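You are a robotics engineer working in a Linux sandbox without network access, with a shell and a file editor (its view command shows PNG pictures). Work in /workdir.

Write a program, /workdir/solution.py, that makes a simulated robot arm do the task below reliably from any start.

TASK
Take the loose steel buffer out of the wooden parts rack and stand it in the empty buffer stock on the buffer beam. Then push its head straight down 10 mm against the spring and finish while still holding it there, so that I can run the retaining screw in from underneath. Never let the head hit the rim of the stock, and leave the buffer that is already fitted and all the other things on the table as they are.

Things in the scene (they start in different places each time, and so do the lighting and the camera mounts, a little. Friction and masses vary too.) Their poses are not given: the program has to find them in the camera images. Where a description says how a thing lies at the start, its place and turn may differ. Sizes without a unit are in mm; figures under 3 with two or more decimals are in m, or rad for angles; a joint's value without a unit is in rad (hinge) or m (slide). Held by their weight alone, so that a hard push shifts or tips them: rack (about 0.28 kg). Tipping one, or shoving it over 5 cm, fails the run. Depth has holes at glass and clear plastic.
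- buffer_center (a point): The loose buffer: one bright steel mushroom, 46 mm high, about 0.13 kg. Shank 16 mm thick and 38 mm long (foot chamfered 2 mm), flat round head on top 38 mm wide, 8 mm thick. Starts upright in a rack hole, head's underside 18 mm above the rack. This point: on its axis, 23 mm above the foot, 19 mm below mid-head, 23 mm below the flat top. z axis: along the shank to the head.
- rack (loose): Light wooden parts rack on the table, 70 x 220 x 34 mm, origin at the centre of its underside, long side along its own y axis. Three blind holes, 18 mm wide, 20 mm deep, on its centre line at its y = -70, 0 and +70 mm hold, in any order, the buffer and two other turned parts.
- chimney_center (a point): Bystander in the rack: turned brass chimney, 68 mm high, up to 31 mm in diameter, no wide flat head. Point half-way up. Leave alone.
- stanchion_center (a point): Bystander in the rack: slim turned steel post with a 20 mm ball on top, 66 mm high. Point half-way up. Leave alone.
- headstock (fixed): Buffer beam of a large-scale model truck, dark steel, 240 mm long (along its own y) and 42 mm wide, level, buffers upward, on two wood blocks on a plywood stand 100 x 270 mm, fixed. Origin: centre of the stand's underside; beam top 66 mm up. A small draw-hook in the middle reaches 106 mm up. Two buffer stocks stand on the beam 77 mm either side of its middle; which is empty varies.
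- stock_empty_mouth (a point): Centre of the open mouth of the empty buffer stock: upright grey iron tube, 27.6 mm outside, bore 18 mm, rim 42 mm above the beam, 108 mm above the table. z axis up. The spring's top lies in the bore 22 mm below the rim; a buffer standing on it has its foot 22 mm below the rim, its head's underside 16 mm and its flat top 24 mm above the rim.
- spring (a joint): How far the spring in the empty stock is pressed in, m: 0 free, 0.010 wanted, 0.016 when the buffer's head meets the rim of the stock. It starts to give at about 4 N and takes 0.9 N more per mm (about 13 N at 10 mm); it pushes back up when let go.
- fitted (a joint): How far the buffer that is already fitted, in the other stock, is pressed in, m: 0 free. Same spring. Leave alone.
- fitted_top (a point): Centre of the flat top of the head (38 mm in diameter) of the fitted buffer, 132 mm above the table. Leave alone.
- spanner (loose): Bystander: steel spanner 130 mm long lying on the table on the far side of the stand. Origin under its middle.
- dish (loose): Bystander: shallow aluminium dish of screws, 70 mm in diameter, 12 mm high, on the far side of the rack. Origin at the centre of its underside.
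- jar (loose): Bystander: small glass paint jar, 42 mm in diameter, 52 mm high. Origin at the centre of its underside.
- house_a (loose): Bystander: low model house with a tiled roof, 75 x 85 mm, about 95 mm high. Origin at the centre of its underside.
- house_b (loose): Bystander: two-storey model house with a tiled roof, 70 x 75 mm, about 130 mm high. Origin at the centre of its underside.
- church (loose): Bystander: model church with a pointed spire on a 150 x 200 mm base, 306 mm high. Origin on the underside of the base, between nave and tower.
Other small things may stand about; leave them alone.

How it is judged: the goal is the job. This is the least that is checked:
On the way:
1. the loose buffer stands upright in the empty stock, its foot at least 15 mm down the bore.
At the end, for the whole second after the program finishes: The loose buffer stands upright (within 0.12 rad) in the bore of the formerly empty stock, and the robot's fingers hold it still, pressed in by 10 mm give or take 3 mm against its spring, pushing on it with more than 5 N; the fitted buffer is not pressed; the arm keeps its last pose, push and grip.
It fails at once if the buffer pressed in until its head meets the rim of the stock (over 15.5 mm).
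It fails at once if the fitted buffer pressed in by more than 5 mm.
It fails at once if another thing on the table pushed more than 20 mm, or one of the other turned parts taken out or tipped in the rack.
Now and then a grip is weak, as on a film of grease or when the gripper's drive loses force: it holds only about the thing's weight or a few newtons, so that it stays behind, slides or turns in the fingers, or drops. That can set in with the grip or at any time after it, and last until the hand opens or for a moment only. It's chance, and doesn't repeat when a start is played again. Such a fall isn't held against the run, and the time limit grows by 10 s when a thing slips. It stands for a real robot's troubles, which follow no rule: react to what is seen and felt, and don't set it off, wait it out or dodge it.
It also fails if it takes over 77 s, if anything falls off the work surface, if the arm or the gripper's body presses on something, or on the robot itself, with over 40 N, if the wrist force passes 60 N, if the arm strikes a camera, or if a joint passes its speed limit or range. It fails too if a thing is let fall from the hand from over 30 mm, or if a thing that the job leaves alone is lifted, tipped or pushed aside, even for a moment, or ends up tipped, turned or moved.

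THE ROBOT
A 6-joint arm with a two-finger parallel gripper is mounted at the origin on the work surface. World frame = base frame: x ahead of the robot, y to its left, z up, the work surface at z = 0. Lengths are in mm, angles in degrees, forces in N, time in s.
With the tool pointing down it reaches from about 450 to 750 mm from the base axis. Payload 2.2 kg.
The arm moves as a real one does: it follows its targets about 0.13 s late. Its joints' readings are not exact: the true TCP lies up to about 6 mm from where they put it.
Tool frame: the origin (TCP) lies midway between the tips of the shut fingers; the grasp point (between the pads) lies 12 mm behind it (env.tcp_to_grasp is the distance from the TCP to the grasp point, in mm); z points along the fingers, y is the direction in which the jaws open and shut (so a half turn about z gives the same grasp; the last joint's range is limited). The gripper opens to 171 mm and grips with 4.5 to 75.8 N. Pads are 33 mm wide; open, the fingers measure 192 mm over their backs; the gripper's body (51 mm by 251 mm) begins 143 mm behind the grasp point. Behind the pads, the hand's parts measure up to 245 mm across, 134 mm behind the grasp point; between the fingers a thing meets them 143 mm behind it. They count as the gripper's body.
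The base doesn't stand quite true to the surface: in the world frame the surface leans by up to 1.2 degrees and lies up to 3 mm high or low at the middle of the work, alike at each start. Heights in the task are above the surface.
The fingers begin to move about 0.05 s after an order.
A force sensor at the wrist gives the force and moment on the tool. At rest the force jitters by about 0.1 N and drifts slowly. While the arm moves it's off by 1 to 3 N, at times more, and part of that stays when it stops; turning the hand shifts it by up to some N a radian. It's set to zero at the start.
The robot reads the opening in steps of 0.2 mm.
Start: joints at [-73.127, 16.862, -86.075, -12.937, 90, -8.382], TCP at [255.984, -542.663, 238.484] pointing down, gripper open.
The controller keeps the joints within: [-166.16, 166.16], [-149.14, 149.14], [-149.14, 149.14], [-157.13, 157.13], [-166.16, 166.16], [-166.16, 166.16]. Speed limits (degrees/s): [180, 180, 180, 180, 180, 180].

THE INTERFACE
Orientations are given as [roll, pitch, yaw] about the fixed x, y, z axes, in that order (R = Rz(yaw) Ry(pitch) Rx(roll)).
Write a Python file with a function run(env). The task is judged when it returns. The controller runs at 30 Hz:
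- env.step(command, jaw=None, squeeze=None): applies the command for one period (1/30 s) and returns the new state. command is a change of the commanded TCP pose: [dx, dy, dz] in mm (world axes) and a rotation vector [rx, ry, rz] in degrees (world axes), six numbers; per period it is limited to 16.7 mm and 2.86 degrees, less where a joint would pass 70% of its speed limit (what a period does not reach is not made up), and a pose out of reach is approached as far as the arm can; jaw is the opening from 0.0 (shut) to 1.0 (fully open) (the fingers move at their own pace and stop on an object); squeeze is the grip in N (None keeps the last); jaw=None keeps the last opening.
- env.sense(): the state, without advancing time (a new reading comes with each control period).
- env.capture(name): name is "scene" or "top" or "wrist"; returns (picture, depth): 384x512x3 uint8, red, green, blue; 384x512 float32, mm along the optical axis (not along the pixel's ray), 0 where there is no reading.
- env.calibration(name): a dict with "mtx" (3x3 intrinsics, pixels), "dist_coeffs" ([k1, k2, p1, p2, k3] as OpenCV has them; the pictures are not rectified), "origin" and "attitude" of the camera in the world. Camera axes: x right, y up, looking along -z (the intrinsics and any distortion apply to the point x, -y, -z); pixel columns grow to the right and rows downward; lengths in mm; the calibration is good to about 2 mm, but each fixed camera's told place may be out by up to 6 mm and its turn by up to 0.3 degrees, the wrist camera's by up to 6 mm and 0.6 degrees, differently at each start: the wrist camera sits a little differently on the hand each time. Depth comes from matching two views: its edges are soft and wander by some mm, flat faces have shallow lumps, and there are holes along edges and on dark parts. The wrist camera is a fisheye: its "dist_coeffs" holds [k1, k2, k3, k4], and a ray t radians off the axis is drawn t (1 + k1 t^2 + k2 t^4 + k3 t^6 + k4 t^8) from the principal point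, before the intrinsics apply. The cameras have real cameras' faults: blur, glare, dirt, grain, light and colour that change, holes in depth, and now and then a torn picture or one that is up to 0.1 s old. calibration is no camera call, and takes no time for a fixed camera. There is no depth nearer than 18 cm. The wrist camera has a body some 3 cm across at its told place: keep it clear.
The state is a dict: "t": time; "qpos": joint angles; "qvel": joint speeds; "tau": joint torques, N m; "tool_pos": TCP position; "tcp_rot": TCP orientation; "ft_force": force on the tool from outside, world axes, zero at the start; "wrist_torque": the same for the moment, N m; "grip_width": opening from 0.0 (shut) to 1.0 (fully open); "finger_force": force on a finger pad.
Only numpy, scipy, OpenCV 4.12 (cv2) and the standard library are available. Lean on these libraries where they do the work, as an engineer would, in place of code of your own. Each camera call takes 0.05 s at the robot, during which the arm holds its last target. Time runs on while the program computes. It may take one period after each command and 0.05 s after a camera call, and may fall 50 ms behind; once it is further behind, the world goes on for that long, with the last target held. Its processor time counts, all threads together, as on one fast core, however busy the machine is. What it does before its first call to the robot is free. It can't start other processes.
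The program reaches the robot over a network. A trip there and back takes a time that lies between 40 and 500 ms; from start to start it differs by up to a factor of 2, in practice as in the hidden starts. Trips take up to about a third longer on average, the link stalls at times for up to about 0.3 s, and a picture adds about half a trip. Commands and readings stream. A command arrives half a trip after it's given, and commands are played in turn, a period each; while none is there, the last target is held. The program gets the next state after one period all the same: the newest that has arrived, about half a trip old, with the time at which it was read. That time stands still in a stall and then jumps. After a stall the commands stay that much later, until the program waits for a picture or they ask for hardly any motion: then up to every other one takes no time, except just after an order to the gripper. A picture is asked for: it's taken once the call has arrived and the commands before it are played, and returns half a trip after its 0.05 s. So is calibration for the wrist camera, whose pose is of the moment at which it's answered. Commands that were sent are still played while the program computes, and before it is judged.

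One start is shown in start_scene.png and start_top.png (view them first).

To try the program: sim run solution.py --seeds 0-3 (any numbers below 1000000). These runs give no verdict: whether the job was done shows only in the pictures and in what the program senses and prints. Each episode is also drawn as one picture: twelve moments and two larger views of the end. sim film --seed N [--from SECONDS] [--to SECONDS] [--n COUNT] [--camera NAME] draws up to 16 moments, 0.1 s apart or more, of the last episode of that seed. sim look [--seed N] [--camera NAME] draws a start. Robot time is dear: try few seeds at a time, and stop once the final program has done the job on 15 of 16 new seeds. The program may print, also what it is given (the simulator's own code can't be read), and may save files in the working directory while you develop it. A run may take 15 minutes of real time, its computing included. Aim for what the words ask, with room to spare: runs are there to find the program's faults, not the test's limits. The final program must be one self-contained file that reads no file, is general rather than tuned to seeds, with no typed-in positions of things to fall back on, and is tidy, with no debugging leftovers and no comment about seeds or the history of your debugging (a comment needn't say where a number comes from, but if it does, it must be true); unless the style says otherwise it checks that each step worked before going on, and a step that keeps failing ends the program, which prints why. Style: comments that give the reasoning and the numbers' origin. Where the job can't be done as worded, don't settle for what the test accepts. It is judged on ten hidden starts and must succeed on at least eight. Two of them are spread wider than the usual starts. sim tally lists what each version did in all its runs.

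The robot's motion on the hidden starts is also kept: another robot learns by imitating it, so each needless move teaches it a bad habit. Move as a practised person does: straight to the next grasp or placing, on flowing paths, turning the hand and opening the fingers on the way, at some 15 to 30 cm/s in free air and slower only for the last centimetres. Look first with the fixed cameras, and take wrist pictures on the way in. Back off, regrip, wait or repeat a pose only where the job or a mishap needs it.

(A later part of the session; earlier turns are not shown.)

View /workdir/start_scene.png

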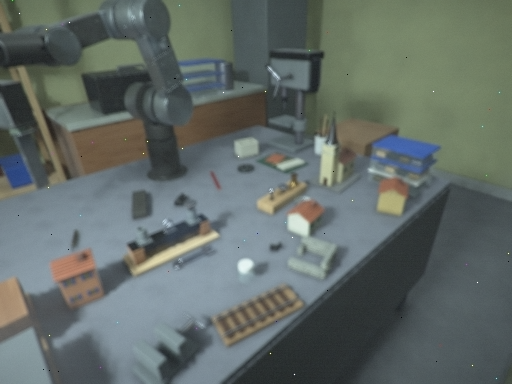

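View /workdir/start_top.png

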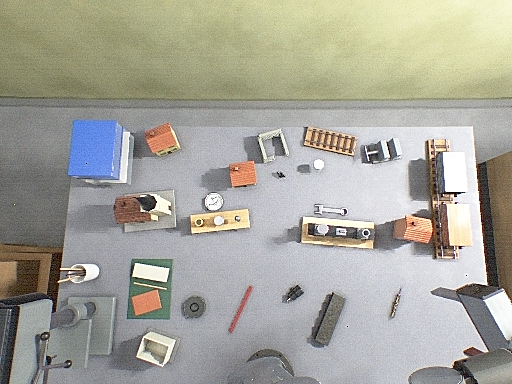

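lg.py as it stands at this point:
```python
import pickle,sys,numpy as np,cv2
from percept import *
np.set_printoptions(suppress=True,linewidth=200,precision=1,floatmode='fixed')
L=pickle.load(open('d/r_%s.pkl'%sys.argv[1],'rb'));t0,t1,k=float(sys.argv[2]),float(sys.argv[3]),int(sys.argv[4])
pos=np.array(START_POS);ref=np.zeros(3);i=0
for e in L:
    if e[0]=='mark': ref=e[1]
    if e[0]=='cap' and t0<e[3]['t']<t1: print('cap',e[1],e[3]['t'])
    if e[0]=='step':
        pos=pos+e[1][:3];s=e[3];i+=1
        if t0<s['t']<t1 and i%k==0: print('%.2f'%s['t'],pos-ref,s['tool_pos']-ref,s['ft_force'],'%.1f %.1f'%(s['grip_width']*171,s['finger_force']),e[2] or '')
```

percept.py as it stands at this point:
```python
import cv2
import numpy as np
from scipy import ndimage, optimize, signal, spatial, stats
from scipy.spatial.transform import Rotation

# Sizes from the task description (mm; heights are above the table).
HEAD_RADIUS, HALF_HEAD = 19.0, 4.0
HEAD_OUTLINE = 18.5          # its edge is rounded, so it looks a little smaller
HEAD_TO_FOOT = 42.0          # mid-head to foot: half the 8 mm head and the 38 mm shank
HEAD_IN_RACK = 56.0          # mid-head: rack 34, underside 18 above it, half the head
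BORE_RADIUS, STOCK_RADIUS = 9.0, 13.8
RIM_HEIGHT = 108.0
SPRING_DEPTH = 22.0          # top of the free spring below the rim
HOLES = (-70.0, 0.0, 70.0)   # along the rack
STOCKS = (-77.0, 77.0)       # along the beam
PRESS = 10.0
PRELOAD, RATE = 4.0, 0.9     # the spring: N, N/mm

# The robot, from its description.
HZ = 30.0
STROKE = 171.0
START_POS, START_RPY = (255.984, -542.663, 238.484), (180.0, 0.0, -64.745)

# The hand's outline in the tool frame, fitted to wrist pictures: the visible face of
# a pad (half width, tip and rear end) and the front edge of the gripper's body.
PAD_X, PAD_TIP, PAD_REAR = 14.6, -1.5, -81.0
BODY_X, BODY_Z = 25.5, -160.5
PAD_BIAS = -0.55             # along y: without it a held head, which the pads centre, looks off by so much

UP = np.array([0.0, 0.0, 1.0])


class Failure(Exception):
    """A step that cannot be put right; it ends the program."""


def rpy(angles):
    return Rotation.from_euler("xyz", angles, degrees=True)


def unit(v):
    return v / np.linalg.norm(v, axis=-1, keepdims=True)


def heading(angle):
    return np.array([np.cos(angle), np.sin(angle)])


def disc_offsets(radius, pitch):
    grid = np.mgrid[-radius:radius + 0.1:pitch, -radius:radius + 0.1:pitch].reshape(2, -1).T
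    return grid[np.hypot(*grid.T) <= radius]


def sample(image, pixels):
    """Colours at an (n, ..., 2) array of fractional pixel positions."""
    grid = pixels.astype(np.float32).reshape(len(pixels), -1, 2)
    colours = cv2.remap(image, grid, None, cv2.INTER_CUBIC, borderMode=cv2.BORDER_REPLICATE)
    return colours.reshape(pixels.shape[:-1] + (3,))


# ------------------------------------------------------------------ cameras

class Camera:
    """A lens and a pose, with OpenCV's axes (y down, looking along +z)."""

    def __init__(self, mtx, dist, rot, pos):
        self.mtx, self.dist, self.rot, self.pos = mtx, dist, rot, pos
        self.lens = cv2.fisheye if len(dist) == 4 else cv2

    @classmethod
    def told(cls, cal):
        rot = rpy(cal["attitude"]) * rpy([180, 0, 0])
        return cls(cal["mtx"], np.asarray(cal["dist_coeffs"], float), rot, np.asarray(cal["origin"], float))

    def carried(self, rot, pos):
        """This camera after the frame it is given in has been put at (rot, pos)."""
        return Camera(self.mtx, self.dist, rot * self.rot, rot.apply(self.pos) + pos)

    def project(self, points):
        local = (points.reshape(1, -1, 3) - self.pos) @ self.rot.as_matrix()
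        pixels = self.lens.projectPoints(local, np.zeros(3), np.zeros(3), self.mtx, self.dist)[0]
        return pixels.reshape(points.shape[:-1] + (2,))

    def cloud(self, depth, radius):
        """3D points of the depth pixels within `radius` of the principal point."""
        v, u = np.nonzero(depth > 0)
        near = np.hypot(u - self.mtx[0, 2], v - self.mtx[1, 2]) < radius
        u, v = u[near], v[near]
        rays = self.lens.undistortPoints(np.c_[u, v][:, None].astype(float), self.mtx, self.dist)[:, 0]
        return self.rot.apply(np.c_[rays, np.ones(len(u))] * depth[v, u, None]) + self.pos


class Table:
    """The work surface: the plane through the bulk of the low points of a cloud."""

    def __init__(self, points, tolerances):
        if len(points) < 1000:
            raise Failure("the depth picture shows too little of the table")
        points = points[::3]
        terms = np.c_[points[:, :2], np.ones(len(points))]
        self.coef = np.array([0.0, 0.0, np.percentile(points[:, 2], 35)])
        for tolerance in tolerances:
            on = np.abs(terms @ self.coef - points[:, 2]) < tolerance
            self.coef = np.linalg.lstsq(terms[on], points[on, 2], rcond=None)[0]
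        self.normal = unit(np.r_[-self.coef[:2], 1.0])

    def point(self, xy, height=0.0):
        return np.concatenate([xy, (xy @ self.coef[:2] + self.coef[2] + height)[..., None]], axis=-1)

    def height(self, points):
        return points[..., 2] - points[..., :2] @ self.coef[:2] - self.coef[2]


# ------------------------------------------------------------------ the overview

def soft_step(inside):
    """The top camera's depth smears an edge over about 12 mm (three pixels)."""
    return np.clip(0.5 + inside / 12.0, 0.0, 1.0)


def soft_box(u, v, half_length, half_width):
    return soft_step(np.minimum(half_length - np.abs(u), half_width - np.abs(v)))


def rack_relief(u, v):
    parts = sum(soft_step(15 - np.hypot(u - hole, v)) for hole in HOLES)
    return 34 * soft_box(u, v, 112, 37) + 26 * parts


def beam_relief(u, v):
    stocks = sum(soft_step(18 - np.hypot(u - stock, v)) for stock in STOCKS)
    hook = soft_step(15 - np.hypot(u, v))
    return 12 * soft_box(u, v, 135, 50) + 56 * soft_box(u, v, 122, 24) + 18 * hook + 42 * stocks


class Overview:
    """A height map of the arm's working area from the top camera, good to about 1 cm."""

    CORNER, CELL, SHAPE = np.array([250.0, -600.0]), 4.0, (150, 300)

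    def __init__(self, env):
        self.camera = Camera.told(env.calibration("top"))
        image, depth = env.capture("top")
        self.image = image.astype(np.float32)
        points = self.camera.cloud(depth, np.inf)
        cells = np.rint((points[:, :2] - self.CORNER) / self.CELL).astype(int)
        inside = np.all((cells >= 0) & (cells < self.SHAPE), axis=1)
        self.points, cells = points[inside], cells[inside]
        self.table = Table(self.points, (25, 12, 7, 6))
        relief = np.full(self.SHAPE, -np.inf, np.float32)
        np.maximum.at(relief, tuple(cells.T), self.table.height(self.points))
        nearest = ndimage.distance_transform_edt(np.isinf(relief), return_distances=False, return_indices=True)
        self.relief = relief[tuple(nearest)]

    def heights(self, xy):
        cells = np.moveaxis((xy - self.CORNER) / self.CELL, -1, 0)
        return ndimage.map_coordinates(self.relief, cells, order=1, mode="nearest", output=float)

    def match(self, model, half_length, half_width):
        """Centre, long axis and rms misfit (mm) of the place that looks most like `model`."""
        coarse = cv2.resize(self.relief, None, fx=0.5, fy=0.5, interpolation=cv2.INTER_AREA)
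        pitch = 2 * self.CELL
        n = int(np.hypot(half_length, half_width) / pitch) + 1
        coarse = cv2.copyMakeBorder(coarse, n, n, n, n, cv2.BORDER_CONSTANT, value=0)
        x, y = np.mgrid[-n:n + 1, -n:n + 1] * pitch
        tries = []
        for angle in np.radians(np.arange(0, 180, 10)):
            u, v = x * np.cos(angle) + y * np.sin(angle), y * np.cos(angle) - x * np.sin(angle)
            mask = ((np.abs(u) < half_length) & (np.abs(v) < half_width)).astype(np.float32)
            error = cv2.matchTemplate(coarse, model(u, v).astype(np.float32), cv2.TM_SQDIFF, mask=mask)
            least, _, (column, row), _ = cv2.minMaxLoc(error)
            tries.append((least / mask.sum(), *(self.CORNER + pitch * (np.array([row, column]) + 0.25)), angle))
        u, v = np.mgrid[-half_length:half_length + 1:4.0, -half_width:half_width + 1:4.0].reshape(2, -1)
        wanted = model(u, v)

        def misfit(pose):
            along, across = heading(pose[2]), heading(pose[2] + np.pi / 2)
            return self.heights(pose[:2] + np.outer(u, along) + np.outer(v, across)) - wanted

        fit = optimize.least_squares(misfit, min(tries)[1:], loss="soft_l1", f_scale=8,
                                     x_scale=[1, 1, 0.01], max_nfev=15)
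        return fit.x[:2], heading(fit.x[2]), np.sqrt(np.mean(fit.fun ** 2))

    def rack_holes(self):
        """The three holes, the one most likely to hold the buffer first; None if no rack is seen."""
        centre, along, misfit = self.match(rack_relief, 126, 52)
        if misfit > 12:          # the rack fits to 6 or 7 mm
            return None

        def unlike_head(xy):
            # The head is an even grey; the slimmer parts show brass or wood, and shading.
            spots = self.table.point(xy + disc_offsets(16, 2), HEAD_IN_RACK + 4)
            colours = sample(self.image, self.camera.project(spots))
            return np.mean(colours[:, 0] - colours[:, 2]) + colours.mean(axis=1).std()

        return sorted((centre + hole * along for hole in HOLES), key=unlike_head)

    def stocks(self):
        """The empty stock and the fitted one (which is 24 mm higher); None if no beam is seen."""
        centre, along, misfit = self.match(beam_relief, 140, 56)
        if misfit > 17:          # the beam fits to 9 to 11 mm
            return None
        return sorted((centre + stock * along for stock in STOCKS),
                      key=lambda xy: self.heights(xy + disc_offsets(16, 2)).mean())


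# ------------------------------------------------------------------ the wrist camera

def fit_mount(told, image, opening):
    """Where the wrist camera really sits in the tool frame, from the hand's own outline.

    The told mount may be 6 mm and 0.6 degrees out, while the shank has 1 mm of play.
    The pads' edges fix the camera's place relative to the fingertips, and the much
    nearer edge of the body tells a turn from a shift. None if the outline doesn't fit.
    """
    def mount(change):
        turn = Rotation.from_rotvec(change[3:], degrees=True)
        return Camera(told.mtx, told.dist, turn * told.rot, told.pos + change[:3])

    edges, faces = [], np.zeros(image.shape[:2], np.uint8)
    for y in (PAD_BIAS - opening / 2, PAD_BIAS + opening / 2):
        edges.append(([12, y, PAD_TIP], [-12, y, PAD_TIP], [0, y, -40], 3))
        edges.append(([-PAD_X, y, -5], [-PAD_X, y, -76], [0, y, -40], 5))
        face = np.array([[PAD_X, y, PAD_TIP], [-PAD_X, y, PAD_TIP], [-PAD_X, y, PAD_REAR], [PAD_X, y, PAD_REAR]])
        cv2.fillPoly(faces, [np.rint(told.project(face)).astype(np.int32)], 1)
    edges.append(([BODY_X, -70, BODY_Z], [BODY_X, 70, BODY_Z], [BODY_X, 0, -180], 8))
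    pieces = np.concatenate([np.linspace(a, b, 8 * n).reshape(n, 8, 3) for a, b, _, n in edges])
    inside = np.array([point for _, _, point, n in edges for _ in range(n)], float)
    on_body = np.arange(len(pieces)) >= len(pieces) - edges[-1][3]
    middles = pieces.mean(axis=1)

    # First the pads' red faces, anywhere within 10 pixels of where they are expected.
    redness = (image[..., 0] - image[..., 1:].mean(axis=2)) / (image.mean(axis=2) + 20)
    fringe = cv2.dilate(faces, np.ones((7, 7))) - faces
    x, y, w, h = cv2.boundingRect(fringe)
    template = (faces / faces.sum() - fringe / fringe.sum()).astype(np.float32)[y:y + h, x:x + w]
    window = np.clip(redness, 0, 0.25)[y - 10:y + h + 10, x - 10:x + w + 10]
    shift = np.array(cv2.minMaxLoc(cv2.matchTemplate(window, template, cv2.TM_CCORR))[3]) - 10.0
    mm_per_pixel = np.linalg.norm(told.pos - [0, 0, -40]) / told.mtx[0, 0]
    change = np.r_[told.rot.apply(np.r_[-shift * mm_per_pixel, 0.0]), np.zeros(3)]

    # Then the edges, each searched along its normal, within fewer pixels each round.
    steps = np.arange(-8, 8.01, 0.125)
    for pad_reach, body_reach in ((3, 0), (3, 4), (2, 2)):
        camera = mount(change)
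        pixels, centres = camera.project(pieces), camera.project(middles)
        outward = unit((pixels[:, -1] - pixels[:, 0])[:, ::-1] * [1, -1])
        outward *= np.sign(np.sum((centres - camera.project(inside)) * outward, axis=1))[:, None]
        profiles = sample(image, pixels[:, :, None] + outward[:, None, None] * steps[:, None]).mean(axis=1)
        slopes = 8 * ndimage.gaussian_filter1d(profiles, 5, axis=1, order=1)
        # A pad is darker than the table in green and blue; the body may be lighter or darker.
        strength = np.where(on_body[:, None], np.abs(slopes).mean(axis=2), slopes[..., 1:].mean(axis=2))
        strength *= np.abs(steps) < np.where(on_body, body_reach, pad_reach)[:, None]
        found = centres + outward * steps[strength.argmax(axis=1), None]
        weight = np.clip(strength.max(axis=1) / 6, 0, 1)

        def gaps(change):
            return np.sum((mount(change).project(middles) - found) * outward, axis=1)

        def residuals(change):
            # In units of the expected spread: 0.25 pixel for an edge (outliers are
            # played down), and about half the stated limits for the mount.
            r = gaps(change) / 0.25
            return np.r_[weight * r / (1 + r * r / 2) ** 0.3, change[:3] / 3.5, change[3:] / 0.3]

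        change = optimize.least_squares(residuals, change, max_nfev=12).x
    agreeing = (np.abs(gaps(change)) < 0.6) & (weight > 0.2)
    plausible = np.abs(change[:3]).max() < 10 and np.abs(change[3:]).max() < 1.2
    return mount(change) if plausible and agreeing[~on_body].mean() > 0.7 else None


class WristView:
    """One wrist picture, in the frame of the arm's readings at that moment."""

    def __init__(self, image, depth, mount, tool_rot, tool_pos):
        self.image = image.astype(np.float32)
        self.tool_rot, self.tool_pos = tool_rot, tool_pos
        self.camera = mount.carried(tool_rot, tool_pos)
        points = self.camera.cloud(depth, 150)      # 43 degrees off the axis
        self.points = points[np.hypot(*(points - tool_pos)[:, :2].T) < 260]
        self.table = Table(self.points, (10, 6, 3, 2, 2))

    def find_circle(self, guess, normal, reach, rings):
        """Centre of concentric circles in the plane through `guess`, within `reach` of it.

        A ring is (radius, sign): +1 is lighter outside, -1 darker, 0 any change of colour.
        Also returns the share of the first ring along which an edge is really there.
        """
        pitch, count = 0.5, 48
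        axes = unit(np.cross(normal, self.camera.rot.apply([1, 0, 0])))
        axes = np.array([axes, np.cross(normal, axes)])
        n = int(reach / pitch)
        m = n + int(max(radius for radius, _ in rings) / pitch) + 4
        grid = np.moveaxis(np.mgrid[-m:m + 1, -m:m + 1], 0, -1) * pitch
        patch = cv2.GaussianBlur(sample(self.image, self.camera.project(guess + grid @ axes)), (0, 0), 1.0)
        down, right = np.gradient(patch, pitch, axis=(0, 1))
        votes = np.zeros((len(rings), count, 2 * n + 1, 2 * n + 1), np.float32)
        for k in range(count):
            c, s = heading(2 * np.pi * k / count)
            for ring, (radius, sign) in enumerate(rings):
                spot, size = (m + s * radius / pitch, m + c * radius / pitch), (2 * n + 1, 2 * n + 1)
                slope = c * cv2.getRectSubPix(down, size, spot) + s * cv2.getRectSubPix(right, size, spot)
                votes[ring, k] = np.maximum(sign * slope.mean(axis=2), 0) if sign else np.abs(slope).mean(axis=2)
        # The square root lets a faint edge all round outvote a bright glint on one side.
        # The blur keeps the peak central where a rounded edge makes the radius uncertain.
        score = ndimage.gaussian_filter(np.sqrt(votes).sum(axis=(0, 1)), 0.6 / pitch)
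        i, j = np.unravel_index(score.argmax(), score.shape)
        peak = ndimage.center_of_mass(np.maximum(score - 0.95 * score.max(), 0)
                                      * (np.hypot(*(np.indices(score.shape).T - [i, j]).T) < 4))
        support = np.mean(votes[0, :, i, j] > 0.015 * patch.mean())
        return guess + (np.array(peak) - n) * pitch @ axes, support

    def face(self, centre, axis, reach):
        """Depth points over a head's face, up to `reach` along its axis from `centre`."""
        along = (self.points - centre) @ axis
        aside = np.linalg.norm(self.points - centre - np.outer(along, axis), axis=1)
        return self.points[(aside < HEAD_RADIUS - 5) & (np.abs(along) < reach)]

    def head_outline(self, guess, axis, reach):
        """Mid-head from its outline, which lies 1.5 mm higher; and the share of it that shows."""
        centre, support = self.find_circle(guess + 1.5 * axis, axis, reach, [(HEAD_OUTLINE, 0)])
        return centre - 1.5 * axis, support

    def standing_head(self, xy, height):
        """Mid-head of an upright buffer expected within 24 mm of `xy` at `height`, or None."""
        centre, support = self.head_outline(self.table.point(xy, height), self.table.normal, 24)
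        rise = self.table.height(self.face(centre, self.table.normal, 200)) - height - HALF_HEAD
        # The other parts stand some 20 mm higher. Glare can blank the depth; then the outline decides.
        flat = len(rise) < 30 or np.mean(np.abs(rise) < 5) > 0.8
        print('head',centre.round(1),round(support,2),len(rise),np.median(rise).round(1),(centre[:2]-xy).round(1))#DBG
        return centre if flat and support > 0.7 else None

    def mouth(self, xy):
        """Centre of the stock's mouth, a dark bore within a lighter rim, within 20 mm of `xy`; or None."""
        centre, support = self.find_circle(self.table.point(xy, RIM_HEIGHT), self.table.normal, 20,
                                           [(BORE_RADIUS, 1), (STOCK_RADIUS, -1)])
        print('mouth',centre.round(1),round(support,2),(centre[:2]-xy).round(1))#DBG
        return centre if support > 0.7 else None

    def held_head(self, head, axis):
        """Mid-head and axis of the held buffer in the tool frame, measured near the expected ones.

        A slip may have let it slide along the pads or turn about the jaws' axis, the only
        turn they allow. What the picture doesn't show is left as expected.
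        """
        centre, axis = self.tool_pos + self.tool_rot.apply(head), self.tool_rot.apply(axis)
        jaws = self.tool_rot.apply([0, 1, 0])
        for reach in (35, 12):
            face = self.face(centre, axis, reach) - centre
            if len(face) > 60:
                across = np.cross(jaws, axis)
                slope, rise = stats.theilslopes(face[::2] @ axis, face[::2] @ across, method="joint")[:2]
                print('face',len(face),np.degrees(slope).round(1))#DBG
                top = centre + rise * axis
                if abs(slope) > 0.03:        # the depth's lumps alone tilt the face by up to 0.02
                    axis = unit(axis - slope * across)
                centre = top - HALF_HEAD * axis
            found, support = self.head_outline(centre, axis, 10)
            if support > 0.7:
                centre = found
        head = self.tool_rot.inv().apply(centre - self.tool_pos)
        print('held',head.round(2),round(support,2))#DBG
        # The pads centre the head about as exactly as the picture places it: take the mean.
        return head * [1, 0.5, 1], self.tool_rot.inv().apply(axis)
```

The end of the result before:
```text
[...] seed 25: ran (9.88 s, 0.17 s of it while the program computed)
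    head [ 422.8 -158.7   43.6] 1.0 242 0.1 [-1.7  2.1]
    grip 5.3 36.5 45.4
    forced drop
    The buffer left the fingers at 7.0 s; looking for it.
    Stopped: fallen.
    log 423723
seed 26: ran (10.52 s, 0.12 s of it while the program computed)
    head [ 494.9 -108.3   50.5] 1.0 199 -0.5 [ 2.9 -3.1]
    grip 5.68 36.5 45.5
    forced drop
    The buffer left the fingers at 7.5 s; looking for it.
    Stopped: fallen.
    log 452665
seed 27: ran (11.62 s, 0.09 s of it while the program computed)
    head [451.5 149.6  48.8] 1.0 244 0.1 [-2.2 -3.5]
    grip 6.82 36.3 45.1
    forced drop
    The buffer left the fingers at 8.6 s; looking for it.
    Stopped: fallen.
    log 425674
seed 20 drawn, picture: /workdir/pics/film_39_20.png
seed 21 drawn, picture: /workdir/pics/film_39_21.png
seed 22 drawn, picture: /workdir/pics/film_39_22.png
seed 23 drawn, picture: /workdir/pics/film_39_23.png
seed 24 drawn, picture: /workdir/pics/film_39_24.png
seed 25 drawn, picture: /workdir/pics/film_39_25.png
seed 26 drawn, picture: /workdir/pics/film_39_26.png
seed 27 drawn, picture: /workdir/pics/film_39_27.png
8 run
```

```bash
cd /workdir; python3 - <<'E'
import pickle,cv2,numpy as np
R=[]
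for k in "448561 448320 421214 438445 423723 452665 425674".split():
    L=pickle.load(open('d/r_%s.pkl'%k,'rb'));t=[e for e in L if e[0]=='cap' and e[1]=='top'][-1][2][0];w=[e for e in L if e[0]=='cap' and e[1]=='wrist'][-1][2][0]
    R.append(np.hstack([t[130:330,110:410],w[90:290,150:360]])[...,::-1])
R.append(R[0]*0)
cv2.imwrite('d/w.png',cv2.resize(np.vstack([np.hstack(R[i:i+2]) for i in range(0,8,2)]),None,fx=1.9,fy=1.9,interpolation=cv2.INTER_CUBIC))
E
python3 lg.py 447499 7 11.5 1 | awk '$NF<44 || $(NF-1)>37'; python3 lg.py 451243 7.7 12 1 | awk '$NF<44'
```

View /workdir/d/w.png

```text
8.09 [648.5 110.1 123.4] [665.5 120.5  84.2] [ 0.3  1.0 -1.6] 36.8 16.0 
8.12 [644.1 107.5 126.6] [665.4 120.5  87.8] [ 1.2  0.1 -1.6] 37.0 12.1 
8.15 [639.2 104.5 129.4] [665.0 120.4  92.8] [ 2.5  1.9 -0.9] 37.0 10.8 
cap wrist 9.9167
7.72 [469.2 233.1  39.4] [469.5 233.2  39.8] [0.6 0.3 0.4] 39.9 0.0 
7.95 [469.7 233.4  40.8] [469.5 233.2  39.8] [0.5 0.2 0.9] 36.7 25.2 
7.98 [469.9 233.4  41.5] [469.5 233.2  39.8] [0.4 0.3 1.0] 37.2 10.3 
8.01 [470.0 233.5  42.3] [469.5 233.2  39.7] [0.5 0.3 1.0] 37.2 8.4 
8.05 [470.1 233.6  43.2] [469.5 233.2  39.7] [0.4 0.2 1.3] 37.2 7.6 
8.08 [470.3 233.6  44.3] [469.4 233.2  39.7] [0.3 0.2 1.0] 37.2 7.5 
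8.11 [470.4 233.7  45.6] [469.4 233.2  39.6] [0.4 0.4 1.0] 37.2 7.5 
8.15 [470.5 233.8  47.3] [469.4 233.1  39.6] [0.5 0.5 1.1] 37.2 7.5 
8.18 [470.5 233.8  49.3] [469.4 233.1  39.6] [0.4 0.3 1.0] 37.2 7.5 
8.22 [470.4 233.8  51.6] [469.4 233.1  39.6] [0.4 0.2 1.0] 37.2 7.5 
8.24 [470.4 233.8  54.3] [469.4 233.1  39.6] [0.3 0.2 1.1] 37.2 7.5 
8.28 [470.3 233.8  57.4] [469.3 233.1  39.6] [0.3 0.5 1.2] 37.2 7.5 
8.30 [470.3 233.8  60.7] [469.2 233.1  39.5] [0.7 1.0 1.1] 37.2 7.5 
8.34 [470.2 233.8  64.3] [468.7 232.9  39.2] [0.5 0.7 0.2] 37.2 7.5 
8.39 [470.2 233.8  68.2] [468.2 232.8  39.3] [ 0.4  0.4 -1.0] 37.2 7.5 
8.42 [470.1 233.8  72.3] [468.2 232.7  39.7] [ 0.6  0.4 -1.1] 37.2 7.5 
8.45 [470.1 233.7  76.6] [468.4 232.8  40.5] [ 0.7  0.6 -0.9] 37.2 7.5 
cap wrist 11.3333
```

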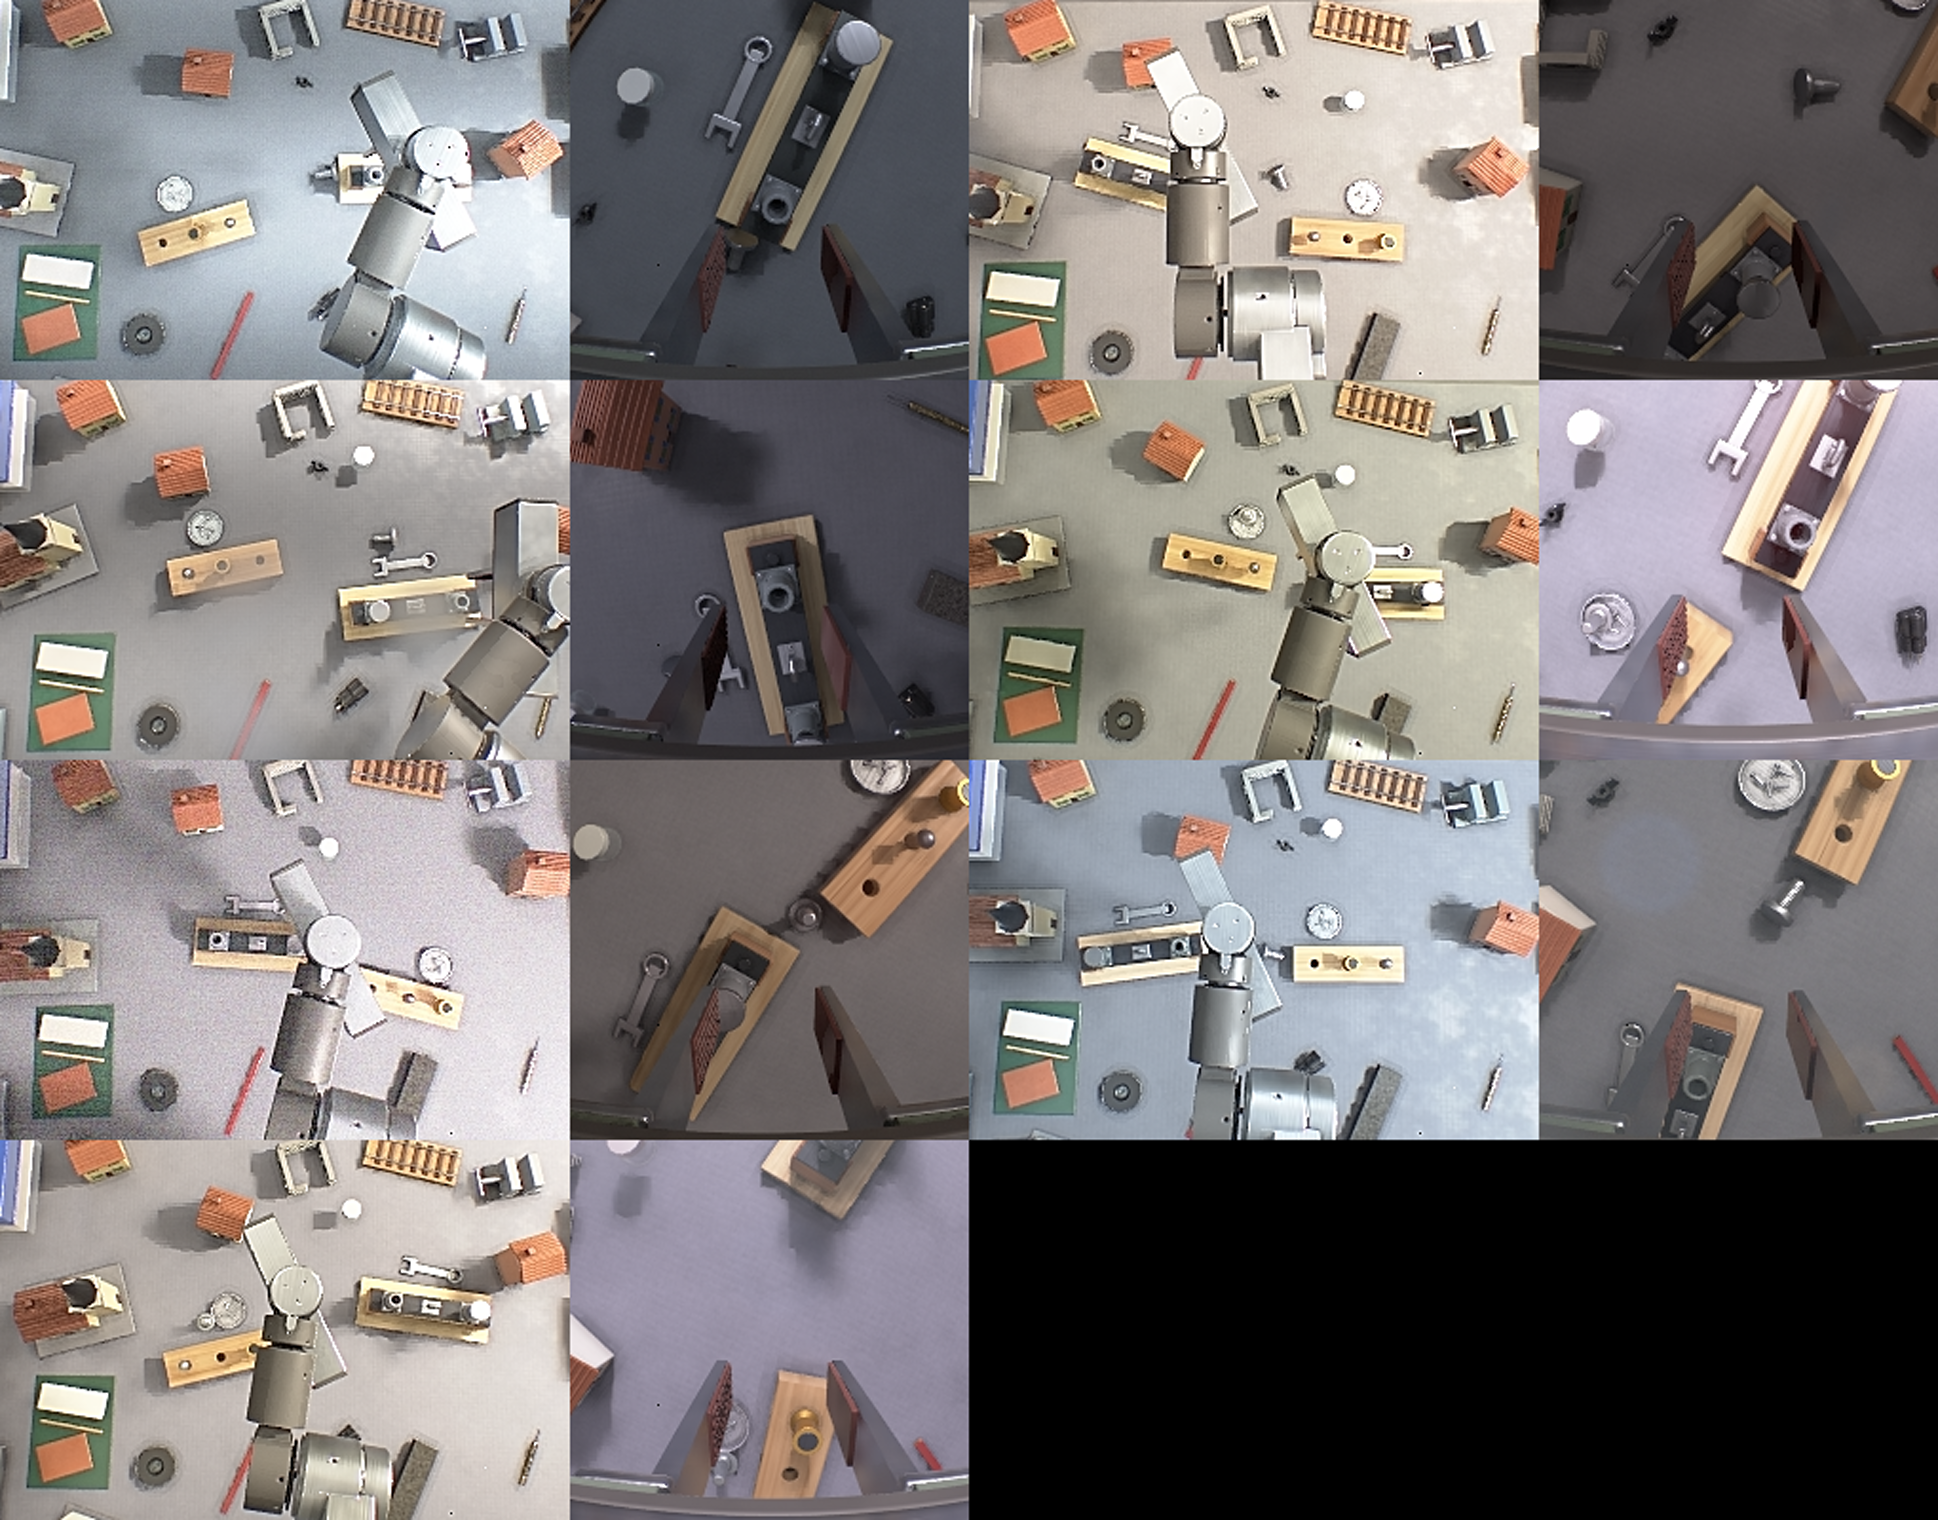

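```bash
cd /workdir; python3 - <<'E'
s=open('percept.py').read()
s=s.replace('''

# ------------------------------------------------------------------ the wrist camera
''','''
    def newcomers(self, before):
        """Up to three places, likeliest first, where something low has appeared since `before`."""
        # Edges wander by a cell from picture to picture; what has risen far is the arm.
        rise = self.relief - ndimage.maximum_filter(before.relief, 3)
        rise[ndimage.maximum_filter(rise > 65, 13)] = 0
        rise = ndimage.gaussian_filter(np.maximum(rise, 0), 2.5)
        peaks = np.argwhere((rise == ndimage.maximum_filter(rise, 15)) & (rise > 4.5))
        print('newcomers',[((self.CORNER + self.CELL * p),rise[tuple(p)].round(1)) for p in peaks])#DBG
        return [self.CORNER + self.CELL * peak for peak in sorted(peaks, key=lambda peak: -rise[tuple(peak)])[:3]]


# ------------------------------------------------------------------ the wrist camera

def buffer_skin():
    """Points and normals on the buffer, with mid-head as the origin and z towards the head."""
    rings = [(r, HALF_HEAD, 0, 1) for r in (5, 11, 16)] + [(r, -HALF_HEAD, 0, -1) for r in (12, 16)]
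    rings += [(HEAD_RADIUS, z, 1, 0) for z in (-1.5, 1.5)] + [(SHANK_RADIUS, z, 1, 0) for z in range(-39, -8, 6)]
    rings += [(r, -HEAD_TO_FOOT, 0, -1) for r in (2, 4)]
    around = heading(np.arange(16) * np.pi / 8).T
    return (np.array([[*(r * a), z] for r, z, _, _ in rings for a in around]),
            np.array([[*(out * a), up] for _, _, out, up in rings for a in around]))

''')
s=s.replace("BORE_RADIUS, STOCK","SHANK_RADIUS = 8.0\nLYING_SLOPE = 17.0           # degrees; on its side it rests on head and foot: atan((19 - 8) / 36)\nBORE_RADIUS, STOCK")
s+='''
    def fallen_buffer(self, xy):
        """Mid-head and axis of a buffer on its side or on its head within 30 mm of `xy`, or None."""
        corner, cell = self.table.point(xy) - [75, 75, 8], 1.5
        cells = np.rint((self.points - corner) / cell).astype(int)
        empty = np.ones((100, 100, 66), bool)
        empty[tuple(cells[np.all((cells >= 0) & (cells < empty.shape), axis=1)].T)] = False
        distance = ndimage.distance_transform_edt(empty, cell)
        skin, normals = buffer_skin()
        to_camera = unit(self.camera.pos - self.table.point(xy))

        def turn(bearing, slope):
            return rpy([0, 90 - slope, bearing])

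        def gaps(points, order):
            """How far each point is from the nearest depth point."""
            return ndimage.map_coordinates(distance, np.moveaxis((points - corner) / cell, -1, 0),
                                           order=order, mode="nearest")

        def in_sight(rot):
            return skin[rot.apply(normals) @ to_camera > 0.35]

        # Try each way of resting (slope, height of mid-head) on the table, a low thing or the rack.
        spots = np.vstack([self.table.point(xy + disc_offsets(30, 3), support) for support in (0, 5, 34)])
        rests = [(bearing, LYING_SLOPE, 19.3) for bearing in range(0, 360, 15)] + [(0, -90, HALF_HEAD)]
        tries = []
        for bearing, slope, height in rests:
            rot = turn(bearing, slope)
            cost = np.minimum(gaps(spots[:, None] + height * UP + rot.apply(in_sight(rot)), 0), 8).mean(axis=1)
            tries.append((cost.min(), *(spots[cost.argmin()] + height * UP), bearing, slope))
        start = np.array(min(tries)[1:])
        seen = in_sight(turn(*start[3:]))
        fit = optimize.least_squares(
            lambda pose: np.r_[gaps(pose[:3] + turn(*pose[3:]).apply(seen), 1), (pose[3:] - start[3:]) / [10, 2]],
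            start, loss="soft_l1", x_scale=[1, 1, 1, 2, 2], max_nfev=25)
        print('fallen',np.round(sorted(t[0] for t in tries)[:4],2),start.round(1),fit.x.round(1),self.table.height(fit.x[:3]).round(1),np.mean(fit.fun<2.5).round(2))#DBG
        if np.mean(fit.fun < 2.5) < 0.65:
            return None
        return fit.x[:3], turn(*fit.x[3:]).apply(UP)
'''
open('percept.py','w').write(s)
E
cat > t4.py <<'E'
from percept import *
import pickle,sys,time
np.set_printoptions(suppress=True,linewidth=200,precision=2)
class E:
    def __init__(s,cal,c): s.cal,s.c=cal,c
    def calibration(s,n): return s.cal
    def capture(s,n): return s.c
V=[]
for k in "448561 448320 421214 438445 423723 452665 425674".split():
    L=pickle.load(open('d/r_%s.pkl'%k,'rb'));c=[e for e in L if e[0]=='cap' and e[1]=='wrist'];cal=[e for e in L if e[0]=='cal' and e[1]=='wrist'][0][2]
    t=[e[2] for e in L if e[0]=='cap' and e[1]=='top'];a=Overview(E(L[0][2],t[0]));b=Overview(E(L[0][2],t[-1]));print(k);N=b.newcomers(a)
    s=c[0][3];inv=rpy(s['tcp_rot']).inv();told=Camera.told(cal).carried(inv,-inv.apply(s['tool_pos']))
    m=fit_mount(told,c[0][2][0].astype(np.float32),171*s['grip_width']);s=c[-1][3];v=WristView(*c[-1][2],m,rpy(s['tcp_rot']),s['tool_pos'])
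    if k=='423723': N=[np.array([465,-60.])]+N
    for xy in N[:1]:
        t0=time.process_time();r=v.fallen_buffer(xy);print(time.process_time()-t0)
        S=6;im=cv2.resize(np.clip(c[-1][2][0][...,::-1]*1.4,0,255).astype(np.uint8),None,fx=S,fy=S,interpolation=cv2.INTER_CUBIC)
        d=c[-1][2][1];h=cv2.applyColorMap(np.clip((d-np.median(d[180:200,240:270])+70)*255/110,0,255).astype(np.uint8),cv2.COLORMAP_TURBO);h[d==0]=0;h=cv2.resize(h,None,fx=S,fy=S,interpolation=0)
        if r:
            for p in v.camera.project(r[0]+Rotation.align_vectors([r[1]],[UP])[0].apply(buffer_skin()[0])): cv2.circle(im,tuple(np.rint((p+.5)*S-.5).astype(int).tolist()),0,(0,255,0),-1)
        u,w=(v.camera.project(v.table.point(xy,15))*S).astype(int);V.append(np.vstack([im[w-150:w+150,u-140:u+140],h[w-150:w+150,u-140:u+140]]))
cv2.imwrite('d/w.png',np.hstack(V))
E
python3 t4.py
```

View /workdir/d/w.png

```text
448561
newcomers [(array([ 250., -340.]), np.float32(28.3)), (array([ 370., -276.]), np.float32(13.3)), (array([ 398., -332.]), np.float32(11.9)), (array([ 434., -388.]), np.float32(20.2)), (array([ 646., -324.]), np.float32(38.5)), (array([ 710., -260.]), np.float32(14.8)), (array([ 730., -172.]), np.float32(24.7)), (array([ 762., -240.]), np.float32(15.9))]
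fallen [5.18 6.24 6.26 6.3 ] [ 622.  -306.    -0.9    0.   -90. ] [ 305.  -527.4 -632.6   -0.   -90. ] -623.2 0.03
0.2789718670000001
448320
newcomers [(array([ 250., -132.]), np.float32(6.7)), (array([ 522., -484.]), np.float32(6.0)), (array([578., -44.]), np.float32(12.6)), (array([794., 208.]), np.float32(15.2)), (array([846., 156.]), np.float32(6.3))]
fallen [4.68 4.91 4.95 5.01] [767.  214.   50.6  75.   17. ] [763.6 214.6  52.   80.4  18.6] 54.8 0.22
0.30382198500000035
421214
newcomers [(array([ 278., -472.]), np.float32(5.6)), (array([ 406., -500.]), np.float32(19.9)), (array([ 422., -560.]), np.float32(10.3)), (array([ 598., -188.]), np.float32(11.6)), (array([606., 492.]), np.float32(5.1)), (array([630., 580.]), np.float32(6.1)), (array([ 646., -488.]), np.float32(8.3))]
fallen [6.9  7.85 7.85 7.85] [ 379.  -512.    -9.5    0.   -90. ] [ 469.7 -727.8 -584.1   -2.6  -89.2] -570.9 0.03
0.23715956100000035
438445
newcomers [(array([ 390., -248.]), np.float32(6.8)), (array([ 454., -216.]), np.float32(4.7)), (array([554., 500.]), np.float32(18.5)), (array([ 578., -192.]), np.float32(40.2)), (array([642.,  64.]), np.float32(10.7)), (array([718., -40.]), np.float32(27.1))]
fallen [5.23 5.77 5.79 5.79] [ 581.  -189.    -6.6    0.   -90. ] [ 798.6 -246.8 -581.4  -58.6 -334.9] -573.4 0.03
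0.27262445700000004
423723
newcomers [(array([ 578., -108.]), np.float32(7.2))]
fallen [3.32 4.09 4.17 4.2 ] [489. -54.  -2.   0. -90.] [485.1 -53.3  -2.    4.4 -97.8] 9.1 0.45
0.269706405
452665
newcomers [(array([570., 500.]), np.float32(11.8)), (array([ 598., -532.]), np.float32(6.5)), (array([718., 112.]), np.float32(6.0))]
fallen [8. 8. 8. 8.] [540.  500.    0.8   0.  -90. ] [ 157.2  -67.4 -254.8   -0.   -90. ] -244.7 1.0
0.26732362200000015
425674
newcomers [(array([ 430., -108.]), np.float32(9.2)), (array([526., 192.]), np.float32(14.5)), (array([598., 436.]), np.float32(6.0)), (array([630., -44.]), np.float32(11.0)), (array([758.,  52.]), np.float32(10.5))]
fallen [2.91 4.33 4.5  4.56] [523.  183.   -2.5   0.  -90. ] [520.  185.   -1.4  -9.1 -94.5] 5.1 0.68
0.24193491400000067
```

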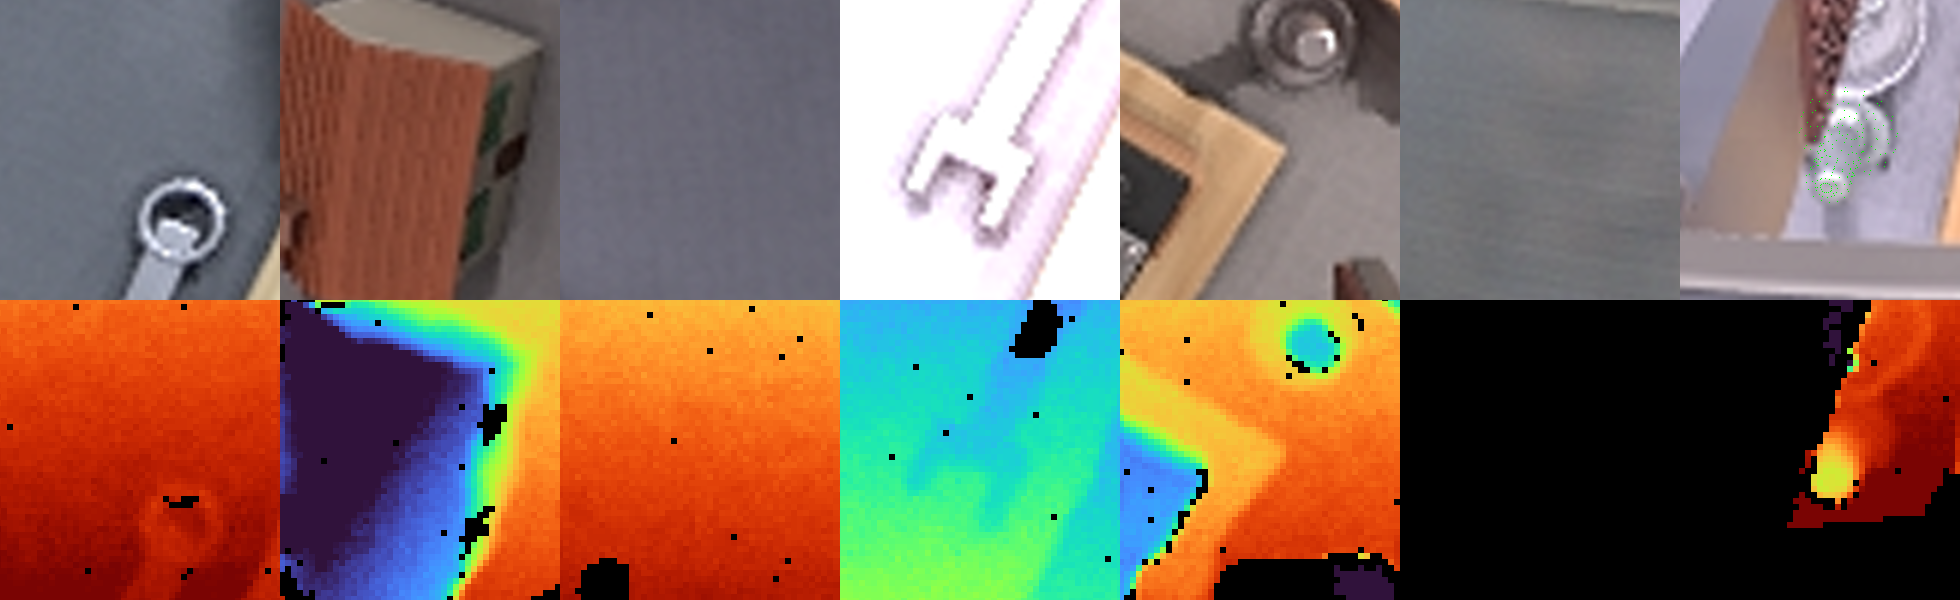

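```bash
cd /workdir; python3 - <<'E'
s=open('percept.py').read()
s=s.replace('''        nearest = ndimage.distance_transform_edt(np.isinf(relief), return_distances=False, return_indices=True)
        self.relief = relief[tuple(nearest)]
''','''        gap, nearest = ndimage.distance_transform_edt(np.isinf(relief), return_indices=True)
        self.relief, self.hidden = relief[tuple(nearest)], gap > 3
''')
s=s.replace('''        # Edges wander by a cell from picture to picture; what has risen far is the arm.
        rise = self.relief - ndimage.maximum_filter(before.relief, 3)
        rise[ndimage.maximum_filter(rise > 65, 13)] = 0
        rise = ndimage.gaussian_filter(np.maximum(rise, 0), 2.5)
        peaks = np.argwhere((rise == ndimage.maximum_filter(rise, 15)) & (rise > 4.5))
''','''        # Edges wander from picture to picture: leave out those of tall things and of the arm's shadow.
        rise = self.relief - ndimage.maximum_filter(before.relief, 3)
        rise[ndimage.maximum_filter(np.maximum(self.relief, before.relief) > 75, 5)] = 0
        rise[ndimage.maximum_filter(self.hidden | before.hidden, 9)] = 0
        # Blurred over 10 mm, the buffer's 17 cm3 make a mound of about 12 mm, the grain of 2 or 3.
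        rise = ndimage.gaussian_filter(np.maximum(rise, 0), 2.5)
        peaks = np.argwhere((rise == ndimage.maximum_filter(rise, 15)) & (rise > 3.5))
''')
s=s.replace("to_camera > 0.35","to_camera > 0.5").replace('start, loss="soft_l1", x_scale=[1, 1, 1, 2, 2], max_nfev=25)','start, bounds=(start - [5, 5, 5, 15, 15], start + [5, 5, 5, 15, 15]), loss="soft_l1", max_nfev=25)')
open('percept.py','w').write(s)
s=open('t4.py').read()
s=s.replace("if k=='423723': N=[np.array([465,-60.])]+N","N=[np.array({'448561':[545,-30.],'448320':[578,-44.],'421214':[598,-188.],'438445':[645,175.],'423723':[480,-55.],'452665':[490,-35.],'425674':[526,192.]}[k])]")
open('t4.py','w').write(s)
E
python3 t4.py | sed 's/array//g;s/np.float32//g'
```

View /workdir/d/w.png

```text
448561
newcomers [(([ 250., -364.]), (4.8)), (([ 430., -404.]), (4.8)), (([ 490., -372.]), (9.0)), (([ 554., -100.]), (8.1)), (([ 670., -292.]), (6.1)), (([ 798., -568.]), (3.5))]
fallen [4.86 4.9  5.02 5.1 ] [542.  -57.   13.9 105.   17. ] [546.5 -57.3   8.9  97.    7.3] 14.3 0.43
0.2866798370000001
448320
newcomers [(([578., -44.]), (12.6)), (([846., 156.]), (6.3))]
fallen [2.09 2.36 2.85 3.  ] [581.  -53.   14.9  30.   17. ] [580.7 -52.6  12.8  29.1  17. ] 17.2 0.81
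0.18111687399999976
421214
newcomers [(([ 498., -600.]), (11.1)), (([ 598., -188.]), (11.6))]
fallen [6.96 7.01 7.05 7.05] [ 568.  -188.     8.2  330.    17. ] [ 563.  -183.     6.3  323.7   30.1] 17.5 0.14
0.27459502800000024
438445
newcomers [(([ 250., -208.]), (7.5)), (([642.,  64.]), (10.7)), (([818., 508.]), (3.5))]
fallen [8. 8. 8. 8.] [615.  175.   -6.2   0.  -90. ] [ 620.   170.   -11.2   -8.4 -105. ] -1.1 0.02
0.2465997729999998
423723
newcomers [(([406., 224.]), (3.6)), (([ 714., -396.]), (4.0)), (([ 770., -240.]), (3.6))]
fallen [3.29 4.04 4.04 4.06] [498.  -52.   -1.9   0.  -90. ] [496.9 -53.4  -2.6  -0.8 -89.8] 8.3 0.52
0.21858603700000057
452665
newcomers [(([250., 576.]), (4.2)), (([514.,  -4.]), (12.8))]
fallen [3.73 3.91 4.02 4.06] [499.  -8.  15. 120.  17.] [504.   -3.3  13.8 108.9  16.3] 18.1 0.54
0.16951182900000017
425674
newcomers [(([ 298., -164.]), (3.9)), (([398., 564.]), (3.6)), (([526., 192.]), (14.5))]
fallen [2.86 4.28 4.34 4.39] [523.  183.   -2.5   0.  -90. ] [519.9 183.4  -2.2   7.2 -93.5] 4.3 0.7
0.19203311199999984
```

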